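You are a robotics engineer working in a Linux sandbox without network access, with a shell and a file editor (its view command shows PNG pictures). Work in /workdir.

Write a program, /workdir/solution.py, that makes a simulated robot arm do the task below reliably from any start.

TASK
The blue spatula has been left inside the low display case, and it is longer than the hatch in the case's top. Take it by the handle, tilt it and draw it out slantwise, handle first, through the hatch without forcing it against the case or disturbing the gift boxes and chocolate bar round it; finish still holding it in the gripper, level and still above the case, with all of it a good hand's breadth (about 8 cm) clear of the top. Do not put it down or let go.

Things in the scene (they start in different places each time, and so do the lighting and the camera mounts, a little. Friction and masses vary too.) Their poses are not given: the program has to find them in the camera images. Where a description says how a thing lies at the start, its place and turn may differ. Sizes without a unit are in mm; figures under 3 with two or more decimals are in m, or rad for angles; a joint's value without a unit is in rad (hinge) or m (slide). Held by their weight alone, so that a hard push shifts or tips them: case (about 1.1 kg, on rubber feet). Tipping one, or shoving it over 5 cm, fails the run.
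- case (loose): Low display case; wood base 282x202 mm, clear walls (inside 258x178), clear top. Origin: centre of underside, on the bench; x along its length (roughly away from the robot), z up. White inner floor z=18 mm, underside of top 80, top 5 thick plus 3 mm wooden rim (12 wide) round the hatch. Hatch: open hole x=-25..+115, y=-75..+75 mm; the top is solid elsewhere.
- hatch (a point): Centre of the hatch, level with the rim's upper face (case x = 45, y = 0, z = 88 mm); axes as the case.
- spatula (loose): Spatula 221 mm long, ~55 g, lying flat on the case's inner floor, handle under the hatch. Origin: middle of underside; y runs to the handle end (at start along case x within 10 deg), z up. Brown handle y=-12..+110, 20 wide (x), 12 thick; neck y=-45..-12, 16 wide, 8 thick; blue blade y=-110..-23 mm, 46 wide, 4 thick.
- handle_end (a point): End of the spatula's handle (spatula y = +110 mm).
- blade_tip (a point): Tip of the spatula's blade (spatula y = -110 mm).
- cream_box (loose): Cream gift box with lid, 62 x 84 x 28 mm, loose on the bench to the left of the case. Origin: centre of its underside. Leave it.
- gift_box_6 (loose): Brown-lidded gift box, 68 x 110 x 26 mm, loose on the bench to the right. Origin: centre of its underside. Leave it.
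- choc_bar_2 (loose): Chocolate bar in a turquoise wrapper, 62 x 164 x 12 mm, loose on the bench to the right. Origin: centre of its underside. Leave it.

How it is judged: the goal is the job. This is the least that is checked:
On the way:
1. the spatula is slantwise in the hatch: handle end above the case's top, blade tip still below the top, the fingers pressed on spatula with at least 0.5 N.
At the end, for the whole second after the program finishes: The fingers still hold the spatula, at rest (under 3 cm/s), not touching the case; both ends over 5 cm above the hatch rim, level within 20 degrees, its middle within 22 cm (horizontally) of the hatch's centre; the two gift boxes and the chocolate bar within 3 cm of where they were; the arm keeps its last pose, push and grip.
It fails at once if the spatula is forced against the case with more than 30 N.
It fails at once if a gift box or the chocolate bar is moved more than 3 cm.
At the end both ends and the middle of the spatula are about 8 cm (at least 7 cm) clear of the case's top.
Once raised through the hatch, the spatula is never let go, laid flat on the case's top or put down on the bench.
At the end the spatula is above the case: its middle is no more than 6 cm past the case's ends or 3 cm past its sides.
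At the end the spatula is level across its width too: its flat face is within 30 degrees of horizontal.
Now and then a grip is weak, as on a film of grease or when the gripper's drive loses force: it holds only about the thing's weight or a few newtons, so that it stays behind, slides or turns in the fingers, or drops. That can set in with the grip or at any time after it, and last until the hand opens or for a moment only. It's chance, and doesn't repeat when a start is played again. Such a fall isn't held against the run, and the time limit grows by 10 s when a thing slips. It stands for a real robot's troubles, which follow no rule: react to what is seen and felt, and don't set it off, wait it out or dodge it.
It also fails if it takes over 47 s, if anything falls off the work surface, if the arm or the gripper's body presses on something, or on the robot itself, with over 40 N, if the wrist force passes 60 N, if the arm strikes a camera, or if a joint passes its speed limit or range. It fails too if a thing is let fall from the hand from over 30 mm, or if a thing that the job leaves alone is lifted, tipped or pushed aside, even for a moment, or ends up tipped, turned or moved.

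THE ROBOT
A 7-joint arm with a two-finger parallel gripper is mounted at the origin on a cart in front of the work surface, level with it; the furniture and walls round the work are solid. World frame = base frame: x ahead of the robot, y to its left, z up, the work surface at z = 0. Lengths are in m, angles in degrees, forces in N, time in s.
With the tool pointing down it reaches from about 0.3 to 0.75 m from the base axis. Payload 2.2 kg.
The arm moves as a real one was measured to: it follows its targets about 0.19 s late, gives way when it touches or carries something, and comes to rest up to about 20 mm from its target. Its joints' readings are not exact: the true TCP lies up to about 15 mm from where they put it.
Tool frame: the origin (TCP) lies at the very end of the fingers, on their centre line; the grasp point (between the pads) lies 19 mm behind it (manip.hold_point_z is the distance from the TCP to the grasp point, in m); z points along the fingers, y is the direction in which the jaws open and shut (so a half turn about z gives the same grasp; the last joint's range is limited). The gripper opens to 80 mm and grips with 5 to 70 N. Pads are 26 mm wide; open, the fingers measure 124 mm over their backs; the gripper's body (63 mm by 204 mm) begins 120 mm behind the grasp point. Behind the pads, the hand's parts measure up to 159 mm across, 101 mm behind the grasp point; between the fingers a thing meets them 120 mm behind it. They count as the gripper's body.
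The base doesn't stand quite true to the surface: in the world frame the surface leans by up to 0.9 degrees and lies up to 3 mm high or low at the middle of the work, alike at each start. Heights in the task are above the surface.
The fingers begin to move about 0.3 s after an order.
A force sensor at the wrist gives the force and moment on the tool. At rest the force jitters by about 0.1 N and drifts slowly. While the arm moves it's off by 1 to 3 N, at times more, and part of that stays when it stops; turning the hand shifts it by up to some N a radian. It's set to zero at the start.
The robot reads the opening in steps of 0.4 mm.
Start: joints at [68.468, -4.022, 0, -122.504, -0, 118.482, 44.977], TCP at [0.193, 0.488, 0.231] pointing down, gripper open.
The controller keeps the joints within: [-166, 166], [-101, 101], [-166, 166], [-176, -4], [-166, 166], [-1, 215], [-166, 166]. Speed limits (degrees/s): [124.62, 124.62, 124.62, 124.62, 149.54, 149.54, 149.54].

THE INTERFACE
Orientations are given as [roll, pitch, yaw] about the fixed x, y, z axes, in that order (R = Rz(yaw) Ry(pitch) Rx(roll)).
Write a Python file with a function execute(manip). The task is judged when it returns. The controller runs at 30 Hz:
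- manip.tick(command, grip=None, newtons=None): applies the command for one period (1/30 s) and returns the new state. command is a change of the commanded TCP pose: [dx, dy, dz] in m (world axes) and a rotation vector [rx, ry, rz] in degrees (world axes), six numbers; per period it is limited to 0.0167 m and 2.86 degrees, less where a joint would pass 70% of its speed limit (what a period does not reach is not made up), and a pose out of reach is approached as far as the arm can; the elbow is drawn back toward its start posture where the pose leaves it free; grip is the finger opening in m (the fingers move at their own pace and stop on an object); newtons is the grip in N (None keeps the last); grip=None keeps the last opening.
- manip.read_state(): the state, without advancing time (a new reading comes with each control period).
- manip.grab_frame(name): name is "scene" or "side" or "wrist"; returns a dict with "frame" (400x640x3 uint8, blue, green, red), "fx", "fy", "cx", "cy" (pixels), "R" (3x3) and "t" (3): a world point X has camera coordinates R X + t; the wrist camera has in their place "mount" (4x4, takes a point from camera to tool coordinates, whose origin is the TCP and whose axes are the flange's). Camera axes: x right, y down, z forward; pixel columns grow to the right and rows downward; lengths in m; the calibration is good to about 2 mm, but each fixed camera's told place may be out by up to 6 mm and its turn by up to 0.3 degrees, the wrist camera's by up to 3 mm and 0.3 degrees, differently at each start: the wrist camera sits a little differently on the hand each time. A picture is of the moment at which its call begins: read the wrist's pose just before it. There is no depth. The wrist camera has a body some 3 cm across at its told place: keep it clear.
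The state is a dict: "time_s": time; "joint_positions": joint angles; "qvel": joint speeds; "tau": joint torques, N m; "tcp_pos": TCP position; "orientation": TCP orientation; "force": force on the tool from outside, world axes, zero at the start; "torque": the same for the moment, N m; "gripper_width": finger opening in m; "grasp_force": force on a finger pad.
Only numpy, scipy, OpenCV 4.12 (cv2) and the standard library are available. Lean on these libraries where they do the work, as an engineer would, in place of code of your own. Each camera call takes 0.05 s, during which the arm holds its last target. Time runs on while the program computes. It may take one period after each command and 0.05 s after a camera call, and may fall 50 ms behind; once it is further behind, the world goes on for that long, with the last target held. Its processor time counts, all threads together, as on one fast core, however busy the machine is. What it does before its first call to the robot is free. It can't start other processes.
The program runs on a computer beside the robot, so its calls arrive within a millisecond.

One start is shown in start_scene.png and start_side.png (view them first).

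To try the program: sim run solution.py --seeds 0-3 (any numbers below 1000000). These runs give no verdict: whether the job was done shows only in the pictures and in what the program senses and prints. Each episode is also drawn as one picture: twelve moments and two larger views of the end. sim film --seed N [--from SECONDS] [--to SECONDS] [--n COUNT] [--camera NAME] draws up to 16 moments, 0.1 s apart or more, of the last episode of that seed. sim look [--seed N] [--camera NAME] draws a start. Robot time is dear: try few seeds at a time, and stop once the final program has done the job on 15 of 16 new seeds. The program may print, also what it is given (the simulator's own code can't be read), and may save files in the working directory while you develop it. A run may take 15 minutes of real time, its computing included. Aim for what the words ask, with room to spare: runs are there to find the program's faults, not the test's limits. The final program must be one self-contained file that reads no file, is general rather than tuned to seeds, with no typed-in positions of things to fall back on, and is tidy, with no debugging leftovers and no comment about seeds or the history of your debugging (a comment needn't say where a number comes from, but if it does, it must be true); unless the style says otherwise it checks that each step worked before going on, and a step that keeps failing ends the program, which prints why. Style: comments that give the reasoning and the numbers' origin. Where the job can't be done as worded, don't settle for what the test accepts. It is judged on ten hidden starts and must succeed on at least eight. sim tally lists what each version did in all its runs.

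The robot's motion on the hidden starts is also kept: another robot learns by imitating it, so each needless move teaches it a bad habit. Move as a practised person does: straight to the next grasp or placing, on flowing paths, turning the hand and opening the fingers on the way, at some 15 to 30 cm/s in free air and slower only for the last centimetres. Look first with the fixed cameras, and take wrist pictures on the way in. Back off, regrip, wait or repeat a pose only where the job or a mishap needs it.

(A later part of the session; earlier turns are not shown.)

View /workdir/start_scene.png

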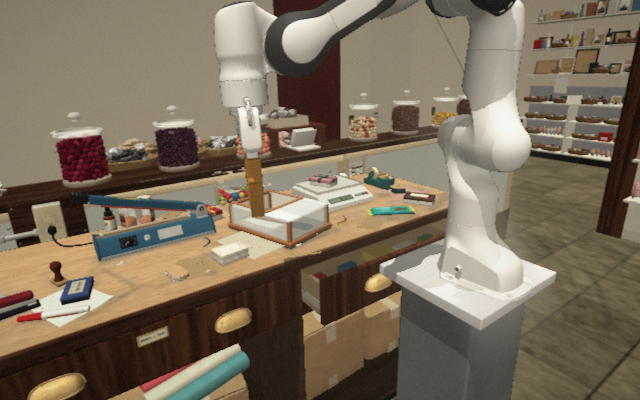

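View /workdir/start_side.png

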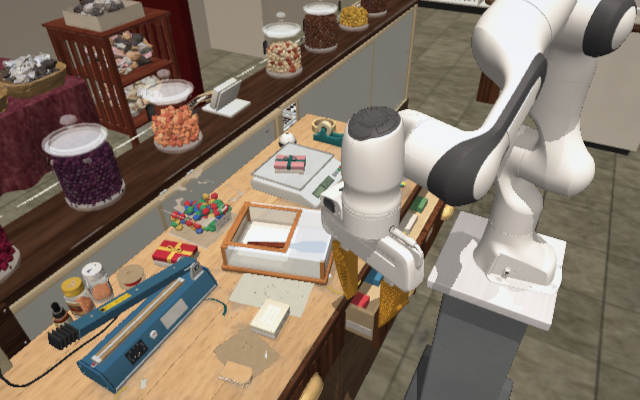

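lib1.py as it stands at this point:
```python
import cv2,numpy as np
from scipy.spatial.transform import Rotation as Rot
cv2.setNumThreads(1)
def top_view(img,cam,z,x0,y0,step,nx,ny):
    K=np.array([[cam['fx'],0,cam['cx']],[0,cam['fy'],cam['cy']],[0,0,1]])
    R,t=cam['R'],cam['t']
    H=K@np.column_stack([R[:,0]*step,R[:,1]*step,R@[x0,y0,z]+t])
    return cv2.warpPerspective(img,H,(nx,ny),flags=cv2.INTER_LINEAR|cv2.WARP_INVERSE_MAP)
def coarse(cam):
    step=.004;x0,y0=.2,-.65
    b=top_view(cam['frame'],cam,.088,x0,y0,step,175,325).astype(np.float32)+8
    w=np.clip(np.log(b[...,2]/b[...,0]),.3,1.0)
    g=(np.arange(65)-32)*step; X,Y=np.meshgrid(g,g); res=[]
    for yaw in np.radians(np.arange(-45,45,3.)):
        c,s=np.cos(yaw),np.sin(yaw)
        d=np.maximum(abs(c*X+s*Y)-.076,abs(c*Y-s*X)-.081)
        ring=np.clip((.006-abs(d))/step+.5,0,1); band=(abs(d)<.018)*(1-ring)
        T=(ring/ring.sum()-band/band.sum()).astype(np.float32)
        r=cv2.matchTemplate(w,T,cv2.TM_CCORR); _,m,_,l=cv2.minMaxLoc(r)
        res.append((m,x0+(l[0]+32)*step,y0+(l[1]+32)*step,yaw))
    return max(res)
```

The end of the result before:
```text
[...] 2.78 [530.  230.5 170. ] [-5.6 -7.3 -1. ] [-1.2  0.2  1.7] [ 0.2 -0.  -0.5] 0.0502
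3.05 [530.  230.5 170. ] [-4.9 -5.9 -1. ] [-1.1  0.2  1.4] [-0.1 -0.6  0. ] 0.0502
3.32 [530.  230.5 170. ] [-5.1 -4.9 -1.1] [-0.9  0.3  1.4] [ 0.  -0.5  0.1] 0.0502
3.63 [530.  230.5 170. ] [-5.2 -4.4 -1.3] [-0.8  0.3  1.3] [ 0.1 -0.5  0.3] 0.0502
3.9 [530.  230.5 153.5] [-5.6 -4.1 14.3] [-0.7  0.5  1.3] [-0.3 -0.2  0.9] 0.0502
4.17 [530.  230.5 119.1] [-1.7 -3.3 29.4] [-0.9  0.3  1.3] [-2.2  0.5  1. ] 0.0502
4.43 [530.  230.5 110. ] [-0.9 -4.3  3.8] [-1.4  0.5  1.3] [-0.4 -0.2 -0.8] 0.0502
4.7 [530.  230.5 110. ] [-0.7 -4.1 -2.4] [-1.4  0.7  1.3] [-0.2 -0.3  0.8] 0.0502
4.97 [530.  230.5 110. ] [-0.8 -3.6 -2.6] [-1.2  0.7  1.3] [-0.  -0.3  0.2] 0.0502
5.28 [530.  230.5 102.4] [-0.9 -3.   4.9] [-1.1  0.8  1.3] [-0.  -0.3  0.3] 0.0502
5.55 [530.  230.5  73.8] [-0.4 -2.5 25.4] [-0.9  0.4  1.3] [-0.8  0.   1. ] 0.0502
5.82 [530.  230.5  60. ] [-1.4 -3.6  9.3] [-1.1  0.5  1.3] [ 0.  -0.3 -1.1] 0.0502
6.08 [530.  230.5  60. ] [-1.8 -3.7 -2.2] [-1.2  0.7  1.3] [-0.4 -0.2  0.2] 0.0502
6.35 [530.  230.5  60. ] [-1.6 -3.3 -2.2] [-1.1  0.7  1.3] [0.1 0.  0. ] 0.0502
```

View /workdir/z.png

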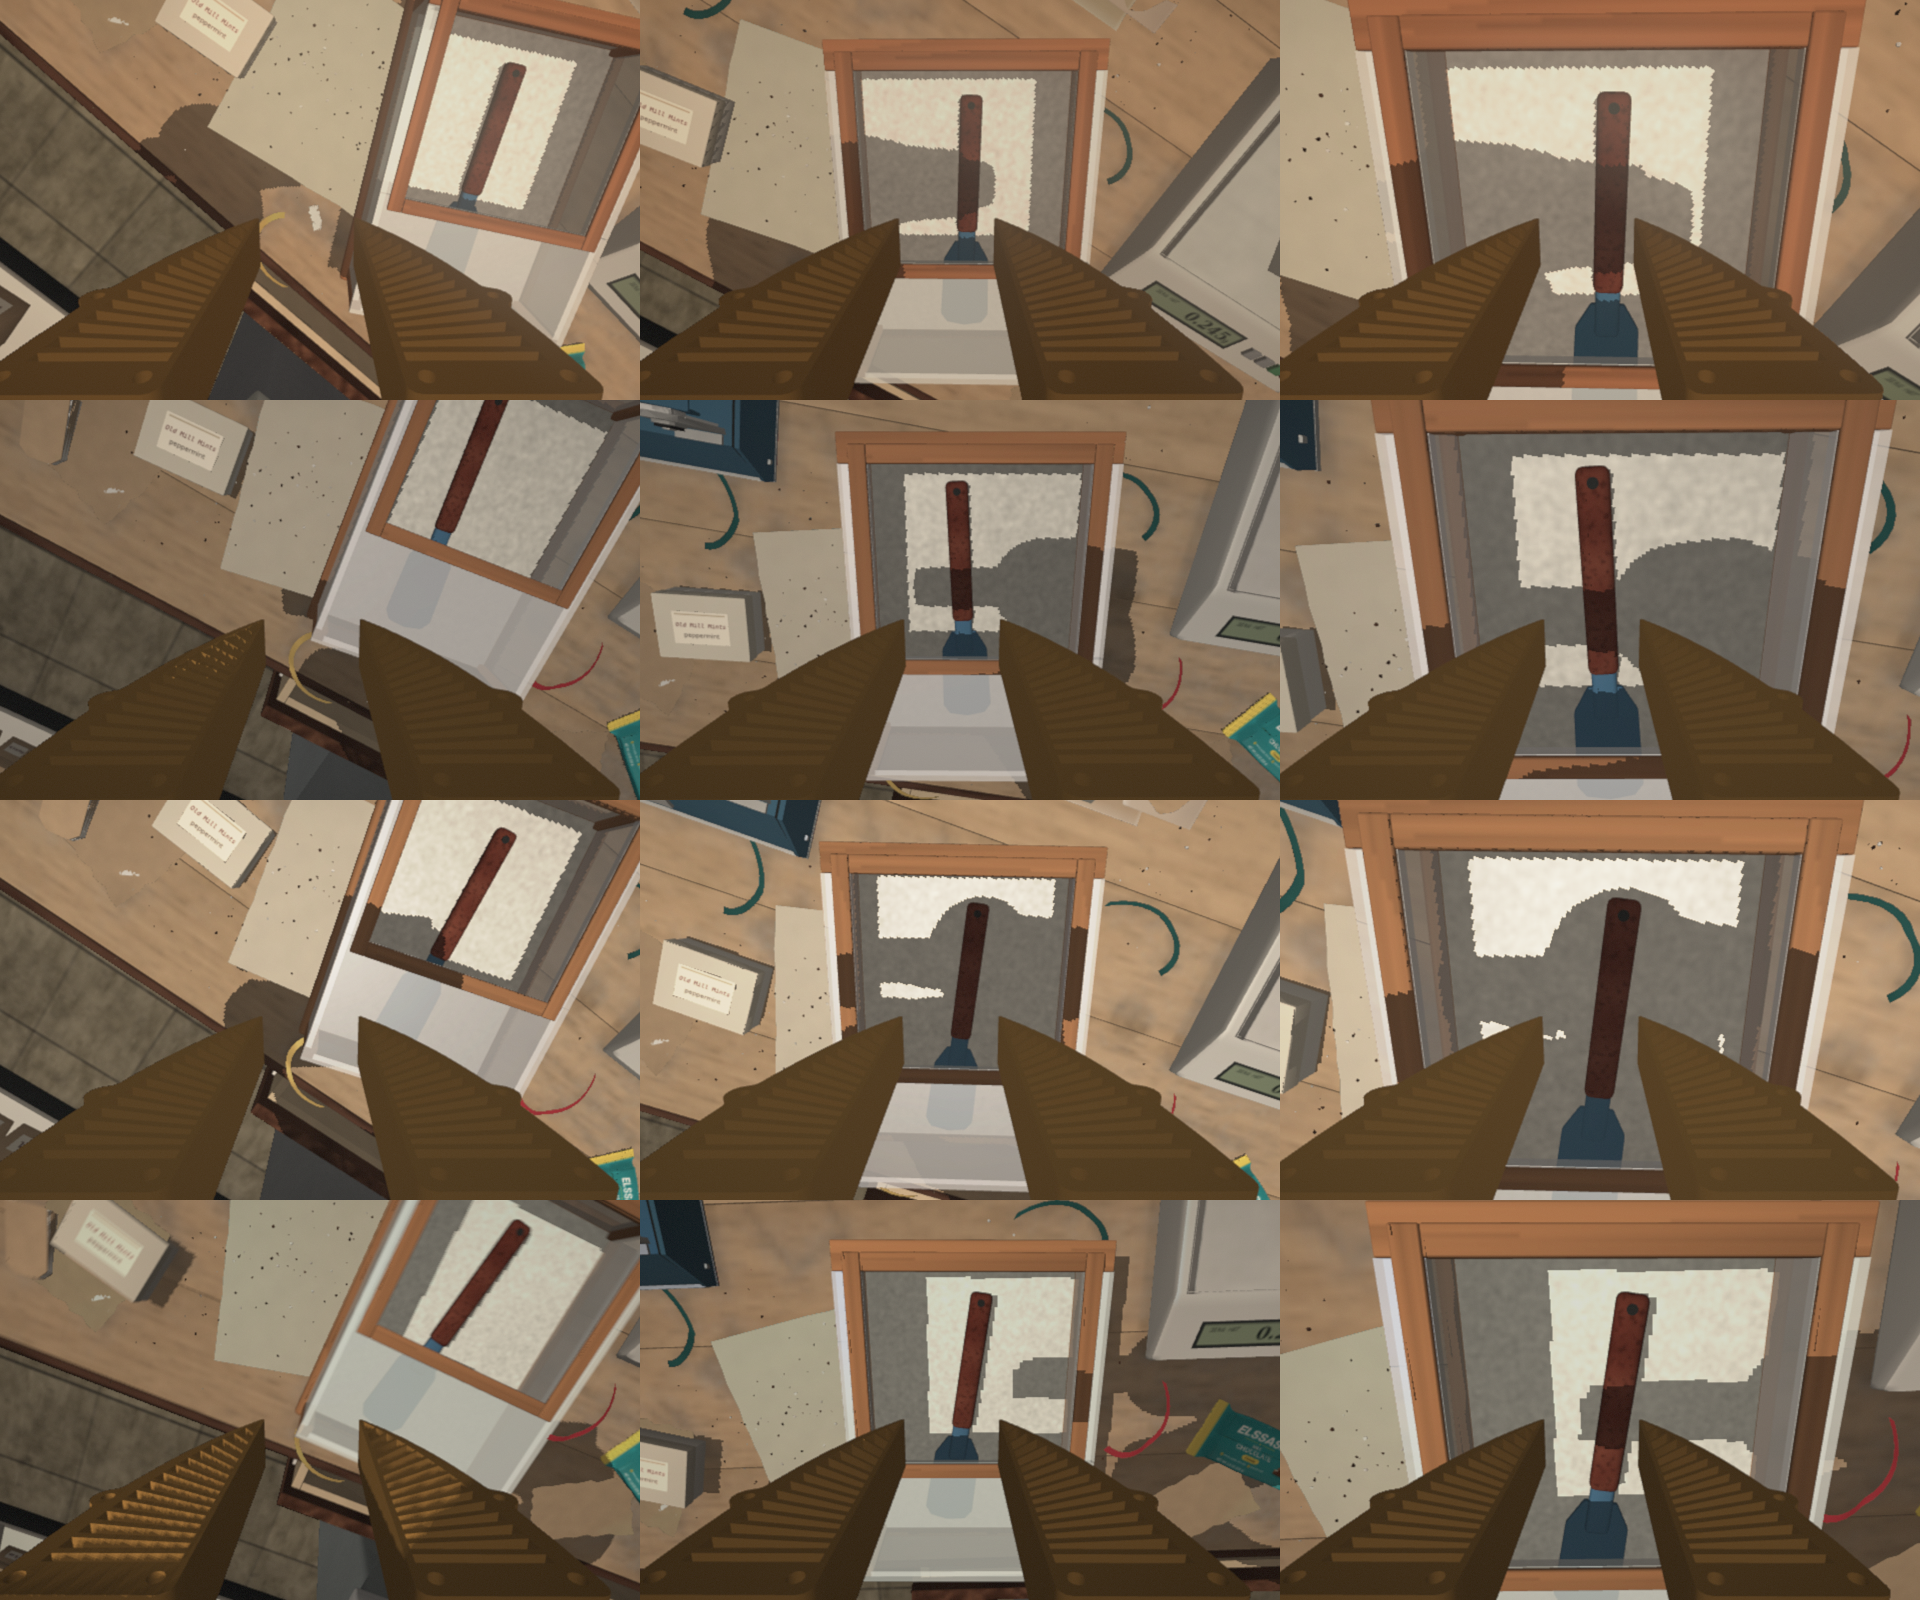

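```bash
cd /workdir; python3 -c "
from lib1 import *
import pickle,glob
ims=[]
for f in sorted(glob.glob('d/hover*')):
  log,fr,c,_=pickle.load(open(f,'rb'))
  im=fr[7][1]['frame']; L=np.log(im.astype(np.float32)+4)
  a=L[...,2]-L[...,1]; b=L[...,1]-L[...,0]
  g=lambda a:cv2.cvtColor(np.clip(a*200+60,0,255).astype(np.uint8),cv2.COLOR_GRAY2BGR)
  ims.append(np.hstack([im,g(a),g(b)]))
cv2.imwrite('z.png',np.vstack(ims))
"
```

View /workdir/z.png

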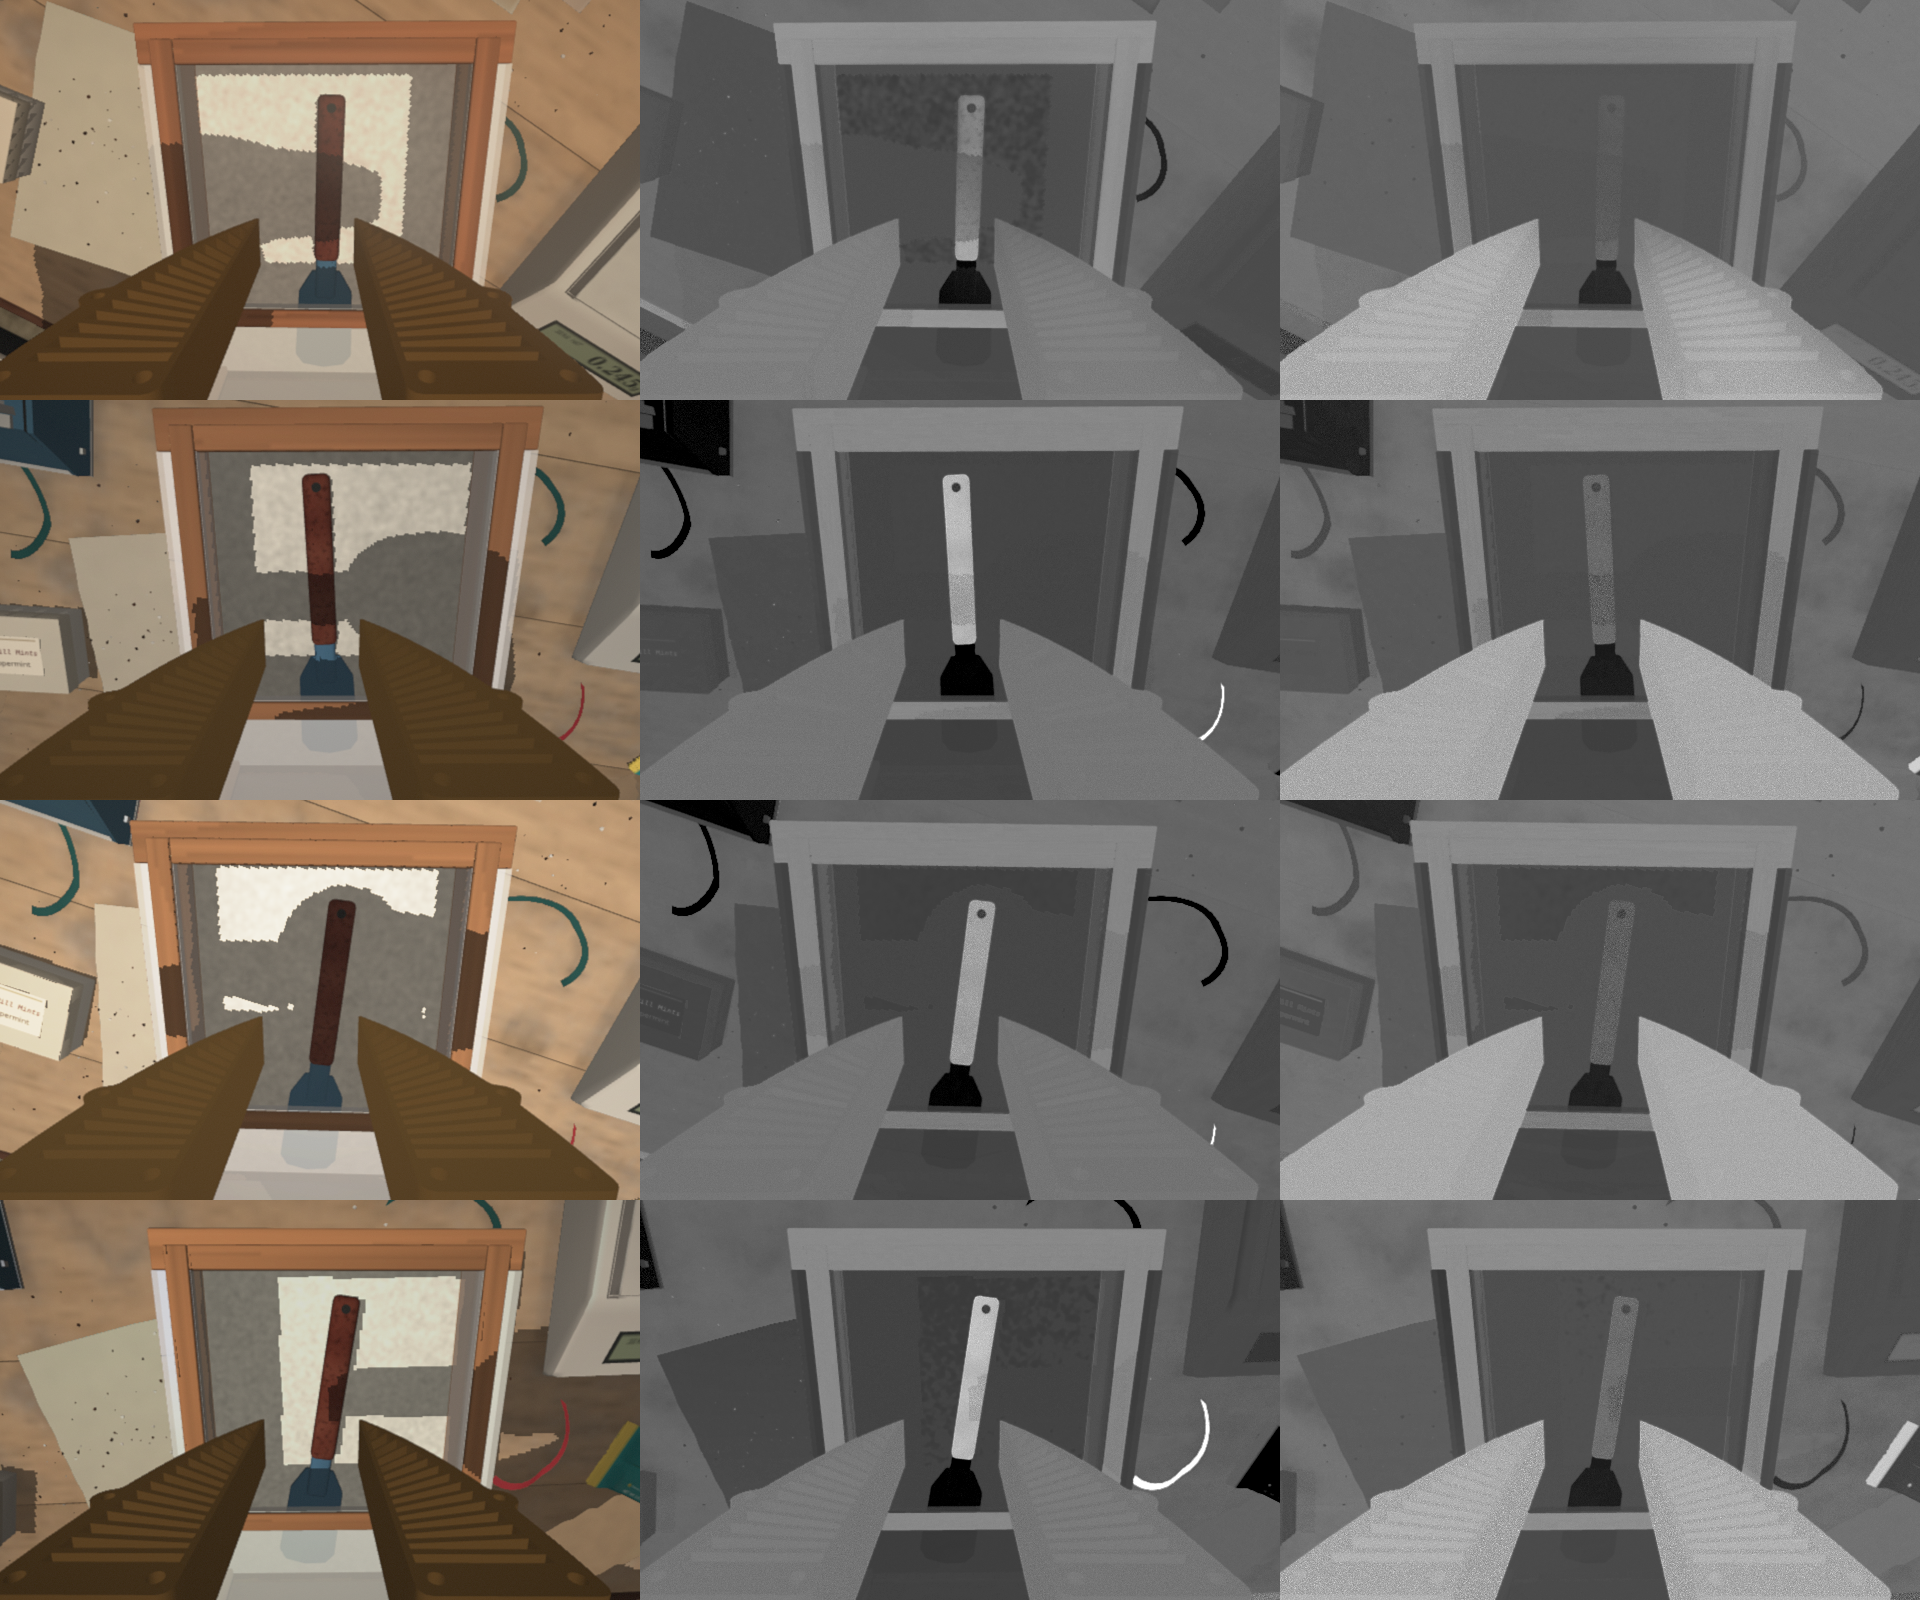

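```bash
cd /workdir; cat > vis.py <<'E'
from collections import deque

import cv2
import numpy as np
from scipy.interpolate import PchipInterpolator
from scipy.optimize import least_squares
from scipy.spatial.transform import Rotation

cv2.setNumThreads(1)  # all threads' time is charged, so more of them gain nothing

# ---- Sizes from the task description (m) ----
FLOOR_Z, TOP_Z, RIM_Z, RIM_WIDTH = 0.018, 0.080, 0.088, 0.012
HATCH_NEAR, HATCH_FAR, HATCH_SIDE = -0.025, 0.115, 0.075
HATCH_CENTRE = np.array([0.045, 0.0, RIM_Z])
HALF_LENGTH, HANDLE_START, HANDLE_WIDTH, HANDLE_THICK = 0.110, -0.012, 0.020, 0.012


def pose(position=(0, 0, 0), yaw=0.0, tilt=0.0, roll=0.0):
    """4x4 pose; angles in rad, a positive tilt raises the +x end."""
    T = np.eye(4)
    T[:3, :3] = Rotation.from_euler("xyz", [roll, -tilt, yaw]).as_matrix()
    T[:3, 3] = position
    return T


def angles(T):
    """Yaw, tilt and roll, as pose() takes them."""
    return (np.arctan2(T[1, 0], T[0, 0]), np.arcsin(np.clip(T[2, 0], -1, 1)),
            np.arctan2(T[2, 1], T[2, 2]))


def apply(T, points):
    return np.asarray(points) @ T[:3, :3].T + T[:3, 3]


def shifted(T, step):
    """T moved by step[:3] and turned about its own origin by step[3:], in world axes."""
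    out = np.eye(4)
    out[:3, :3] = cv2.Rodrigues(np.array(step[3:], float))[0] @ T[:3, :3]
    out[:3, 3] = T[:3, 3] + step[:3]
    return out


def difference(A, B):
    """The step for which shifted(B, step) is A."""
    return np.r_[A[:3, 3] - B[:3, 3], Rotation.from_matrix(A[:3, :3] @ B[:3, :3].T).as_rotvec()]


def tool_pose(state):
    T = np.eye(4)
    T[:3, :3] = Rotation.from_euler("xyz", state["orientation"], degrees=True).as_matrix()
    T[:3, 3] = state["tcp_pos"]
    return T


LOG_TABLE = np.log(np.arange(256, dtype=np.float32) + 4)  # the 4 damps noise in dark pixels


class View:
    def __init__(self, shot, tool=None):
        self.K = np.array([[shot["fx"], 0, shot["cx"]], [0, shot["fy"], shot["cy"]], [0, 0, 1]])
        self.tool = tool
        if tool is None:
            self.from_world = np.eye(4)
            self.from_world[:3, :3], self.from_world[:3, 3] = shot["R"], shot["t"]
        else:
            self.from_world = np.linalg.inv(tool @ shot["mount"])
        self.centre = np.linalg.inv(self.from_world)[:3, 3]
        b, g, r = cv2.split(cv2.LUT(shot["frame"], LOG_TABLE))
        red, yellow = cv2.GaussianBlur(r - g, (3, 3), 0), cv2.GaussianBlur(g - b, (3, 3), 0)
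        self.maps = {"wood": red + yellow, "handle": red - yellow, "blade": -red}
        fingers = ((yellow > 0.45) & (yellow - red > 0.2)).astype(np.uint8)
        self.fingers = cv2.morphologyEx(fingers, cv2.MORPH_OPEN, np.ones((3, 3), np.uint8))
        self.img=shot['frame']

    def project(self, points):
        p = apply(self.from_world, points) @ self.K.T
        return p[..., :2] / np.maximum(p[..., 2:], 1e-3)

    def rays(self, pixels):
        return np.c_[pixels, np.ones(len(pixels))] @ np.linalg.inv(self.K).T @ self.from_world[:3, :3]

    def on_plane(self, pixels, z):
        rays = self.rays(pixels)
        return self.centre + rays * ((z - self.centre[2]) / rays[:, 2:])


def search_rim(view, low, high, yaws):
    step, half = 0.004, 26
    origin = np.asarray(low) - half * step
    size = np.ceil((np.asarray(high) - low) / step).astype(int) + 2 * half + 1
    R = view.from_world[:3, :3]
    H = view.K @ np.c_[R[:, :2] * step, apply(view.from_world, [*origin, RIM_Z])]
    plan = cv2.warpPerspective(view.maps["wood"], H, tuple(size),
                               flags=cv2.INTER_LINEAR | cv2.WARP_INVERSE_MAP)
    plan = np.clip(plan, 0.3, 1.0)
    x, y = np.meshgrid(*2 * [np.arange(-half, half + 1) * step])
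    best = (-np.inf, None)
    for yaw in yaws:
        c, s = np.cos(yaw), np.sin(yaw)
        off = np.maximum(abs(c * x + s * y) - (HATCH_FAR - HATCH_NEAR + RIM_WIDTH) / 2,
                         abs(c * y - s * x) - HATCH_SIDE - RIM_WIDTH / 2)
        ring = np.clip((RIM_WIDTH / 2 - abs(off)) / step + 0.5, 0, 1)
        beside = (abs(off) < 1.5 * RIM_WIDTH) * (1 - ring)
        template = (ring / ring.sum() - beside / beside.sum()).astype(np.float32)
        _, score, _, at = cv2.minMaxLoc(cv2.matchTemplate(plan, template, cv2.TM_CCORR))
        if score > best[0]:
            centre = origin + (np.array(at) + half) * step
            best = (score, pose([*centre, RIM_Z], yaw) @ pose(-HATCH_CENTRE))
    return best


def outline(*edges):
    rows = []
    for colour, start, end, heights, outward, count in edges:
        for xy in np.linspace(start, end, count):
            rows.append((colour, [[*xy, z] for z in heights], [*outward, 0]))
    return [np.array(column) for column in zip(*rows)]


_rim = (RIM_Z - 0.003, RIM_Z)
_out = HATCH_SIDE + RIM_WIDTH
RIM_OUTLINE = outline(
    *[("wood", (-0.018, s * HATCH_SIDE), (0.108, s * HATCH_SIDE), _rim, (0, -s), 16) for s in (-1, 1)],
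    *[("wood", (-0.030, s * _out), (0.108, s * _out), _rim, (0, s), 16) for s in (-1, 1)],
    ("wood", (HATCH_FAR, -0.068), (HATCH_FAR, 0.068), _rim, (-1, 0), 20),
    ("wood", (HATCH_NEAR, -0.068), (HATCH_NEAR, 0.068), _rim, (1, 0), 20),
    ("wood", (HATCH_NEAR - RIM_WIDTH, -0.08), (HATCH_NEAR - RIM_WIDTH, 0.08), _rim, (-1, 0), 20))
_handle, _blade = (0.002, 0.010), (0.0, 0.004)
SPATULA_OUTLINE = outline(
    *[("handle", (-0.005, s * 0.010), (0.103, s * 0.010), _handle, (0, s), 20) for s in (-1, 1)],
    ("handle", (HALF_LENGTH, -0.005), (HALF_LENGTH, 0.005), _handle, (1, 0), 6),
    ("handle", (HANDLE_START, -0.005), (HANDLE_START, 0.005), (0.008, 0.010), (-1, 0), 6),
    *[("blade", (-0.098, s * 0.023), (-0.048, s * 0.023), _blade, (0, s), 10) for s in (-1, 1)],
    ("blade", (-HALF_LENGTH, -0.010), (-HALF_LENGTH, 0.010), _blade, (-1, 0), 4))


def find_edges(view, T, model, reach):
    colours, pairs, outward = model
    world = apply(T, pairs)
    pixels = view.project(world)
    along = np.cross(outward, [0, 0, 1]) @ T[:3, :3].T
    tangent = view.project(world[:, 1] + 0.001 * along) - pixels[:, 1]
    normal = tangent[:, ::-1] * [1, -1] / (np.linalg.norm(tangent, axis=1, keepdims=True) + 1e-9)
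    away = view.project(world[:, 1] + 0.001 * outward @ T[:3, :3].T) - pixels[:, 1]
    normal *= np.sign(np.sum(normal * away, axis=1, keepdims=True))
    rows = np.arange(len(pairs))
    outer = np.argmax(np.einsum("nkd,nd->nk", pixels, normal), axis=1)
    points, pixels = pairs[rows, outer], pixels[rows, outer]

    offsets = np.arange(-reach - 2, reach + 3)
    scan = (pixels[:, None] + offsets[:, None] * normal[:, None]).astype(np.float32)
    profile = np.zeros(scan.shape[:2], np.float32)
    for colour in set(colours):
        mine = colours == colour
        profile[mine] = cv2.remap(view.maps[colour], scan[mine], None, cv2.INTER_LINEAR,
                                  borderMode=cv2.BORDER_REPLICATE)
    drop = profile[:, :-2] - profile[:, 2:]
    peak = 1 + np.argmax(drop[:, 1:-1], axis=1)
    before, at, after = (drop[rows, peak + k] for k in (-1, 0, 1))
    offset = offsets[peak + 1] + np.clip(0.5 * (after - before) / (2 * at - before - after + 1e-6), -1, 1)
    hidden = cv2.remap(view.fingers, scan, None, cv2.INTER_NEAREST, borderValue=1)
    good = (at > 0.10) & ~np.any(hidden & (abs(offsets - offset[:, None]) < 3.5), axis=1)
    return points[good], (pixels + offset[:, None] * normal)[good], normal[good]


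def fit_outline(views, guess, model, spread, reaches=(8, 3)):
    step = np.zeros(6)
    spread=np.asarray(spread)
    for reach in reaches:
        found = [(view, *find_edges(view, shifted(guess, step), model, reach)) for view in views]

        def misfit(step):
            T = shifted(guess, step)
            return np.concatenate([np.sum((view.project(apply(T, points)) - pixels) * normal, axis=1)
                                   for view, points, pixels, normal in found] + [step / spread])

        fit = least_squares(misfit, step, x_scale=spread, loss="soft_l1", f_scale=0.7, max_nfev=6, ftol=1e-3)
        step = fit.x
    return shifted(guess, step), int(np.sum(abs(fit.fun[:-6]) < 1.5)) / len(views)


def handle_pixels(view):
    mask = (view.maps["handle"] > 0.2).astype(np.uint8)
    mask = cv2.morphologyEx(mask, cv2.MORPH_OPEN, np.ones((5, 5), np.uint8))
    blobs = cv2.findContours(mask, cv2.RETR_EXTERNAL, cv2.CHAIN_APPROX_NONE)[0]
    return sorted((b[:, 0].astype(float) for b in blobs if cv2.contourArea(b) > 300),key=len,reverse=True)
E
cat > t2.py <<'E'
from vis import *
import pickle,glob,time
np.set_printoptions(precision=1,suppress=True,linewidth=200)
def draw(im,v,T,model):
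    for p in v.project(apply(T,model[1][:,1])): cv2.circle(im,tuple(np.round(p*16).astype(int)),12,(0,255,0),-1,cv2.LINE_AA,4)
ims=[];rs=[]
for f in sorted(glob.glob('d/hover*')):
  log,fr,c,side=pickle.load(open(f,'rb'))
  sv=View(side); sc,C0=search_rim(sv,(.3,-.5),(.8,.6),np.radians(np.arange(-45,60,3)))
  Cs,n=fit_outline([sv],C0,RIM_OUTLINE,[.01,.01,.002,.005,.005,.05],(3,2))
  print('side',sc,C0[:3,3]*1e3,Cs[:3,3]*1e3,np.degrees(angles(Cs)),n)
  row=[]
  for i in range(3,9):
    s,sh=fr[i]; t=time.time(); v=View(sh,tool_pose(s)); t1=time.time()
    h=apply(C0,HATCH_CENTRE)[:2]
    sc,C=search_rim(v,h-.03,h+.03,angles(C0)[0]+np.radians([-3,0,3]));t2=time.time()
    C,n=fit_outline([v],C,RIM_OUTLINE,[.01,.01,.01,.005,.005,.05]);t3=time.time()
    b=handle_pixels(v)[0]; P=apply(np.linalg.inv(C),v.on_plane(b,C[2,3]+.028))[:,:2]
    d=cv2.fitLine(P.astype(np.float32),cv2.DIST_L2,0,.01,.01).ravel(); e=d[:2]*np.sign(d[0])
    o=d[2:]+e*(((P-d[2:])@e).max()-.11)
    S=C@pose([*o,FLOOR_Z],np.arctan2(e[1],e[0]))
    S1,m=fit_outline([v],S,SPATULA_OUTLINE,[.01,.01,.0003,.002,.002,.05],(4,));t4=time.time()
    S2,m2=fit_outline([v],S,SPATULA_OUTLINE,[.01,.01,.03,.05,.5,.05],(4,3))
    L=np.linalg.inv(C)@S1;L2=np.linalg.inv(C)@S2
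    print(i,s['tcp_pos']*1e3,round(sc,2),C[:3,3]*1e3,np.degrees(angles(C)),n,'|',L[:3,3]*1e3,np.degrees(angles(L)[0]).round(1),m,'|',L2[:3,3]*1e3,np.degrees(angles(L2)),m2,np.diff([t,t1,t2,t3,t4])*1e3)
    im=sh['frame'].copy();draw(im,v,C,RIM_OUTLINE);draw(im,v,S1,SPATULA_OUTLINE)
    if i in(4,8):row.append(im)
  Hh=v.K@(v.from_world@S1)[:3]@np.array([[.0004,0,-.12],[0,.0004,-.04],[0,0,.008],[0,0,1]])
  r=cv2.warpPerspective(sh['frame'],Hh,(640,400),flags=cv2.WARP_INVERSE_MAP|1)
  for k in range(0,640,25): cv2.line(r,(k,0),(k,30 if k==300 else 15),(0,0,255))
  ims.append(np.hstack(row+[r]))
cv2.imwrite('z.png',np.vstack(ims))
E
python3 t2.py
```

View /workdir/z.png

```text
side 0.3625448942184448 [522.3 203.5   0. ] [523.7 199.8  -0.6] [32.3 -0.   0.2] 119.0
Traceback (most recent call last):
  File "/workdir/t2.py", line 18, in <module>
    b=handle_pixels(v)[0]; P=apply(np.linalg.inv(C),v.on_plane(b,C[2,3]+.028))[:,:2]
      ~~~~~~~~~~~~~~~~^^^
IndexError: list index out of range
```

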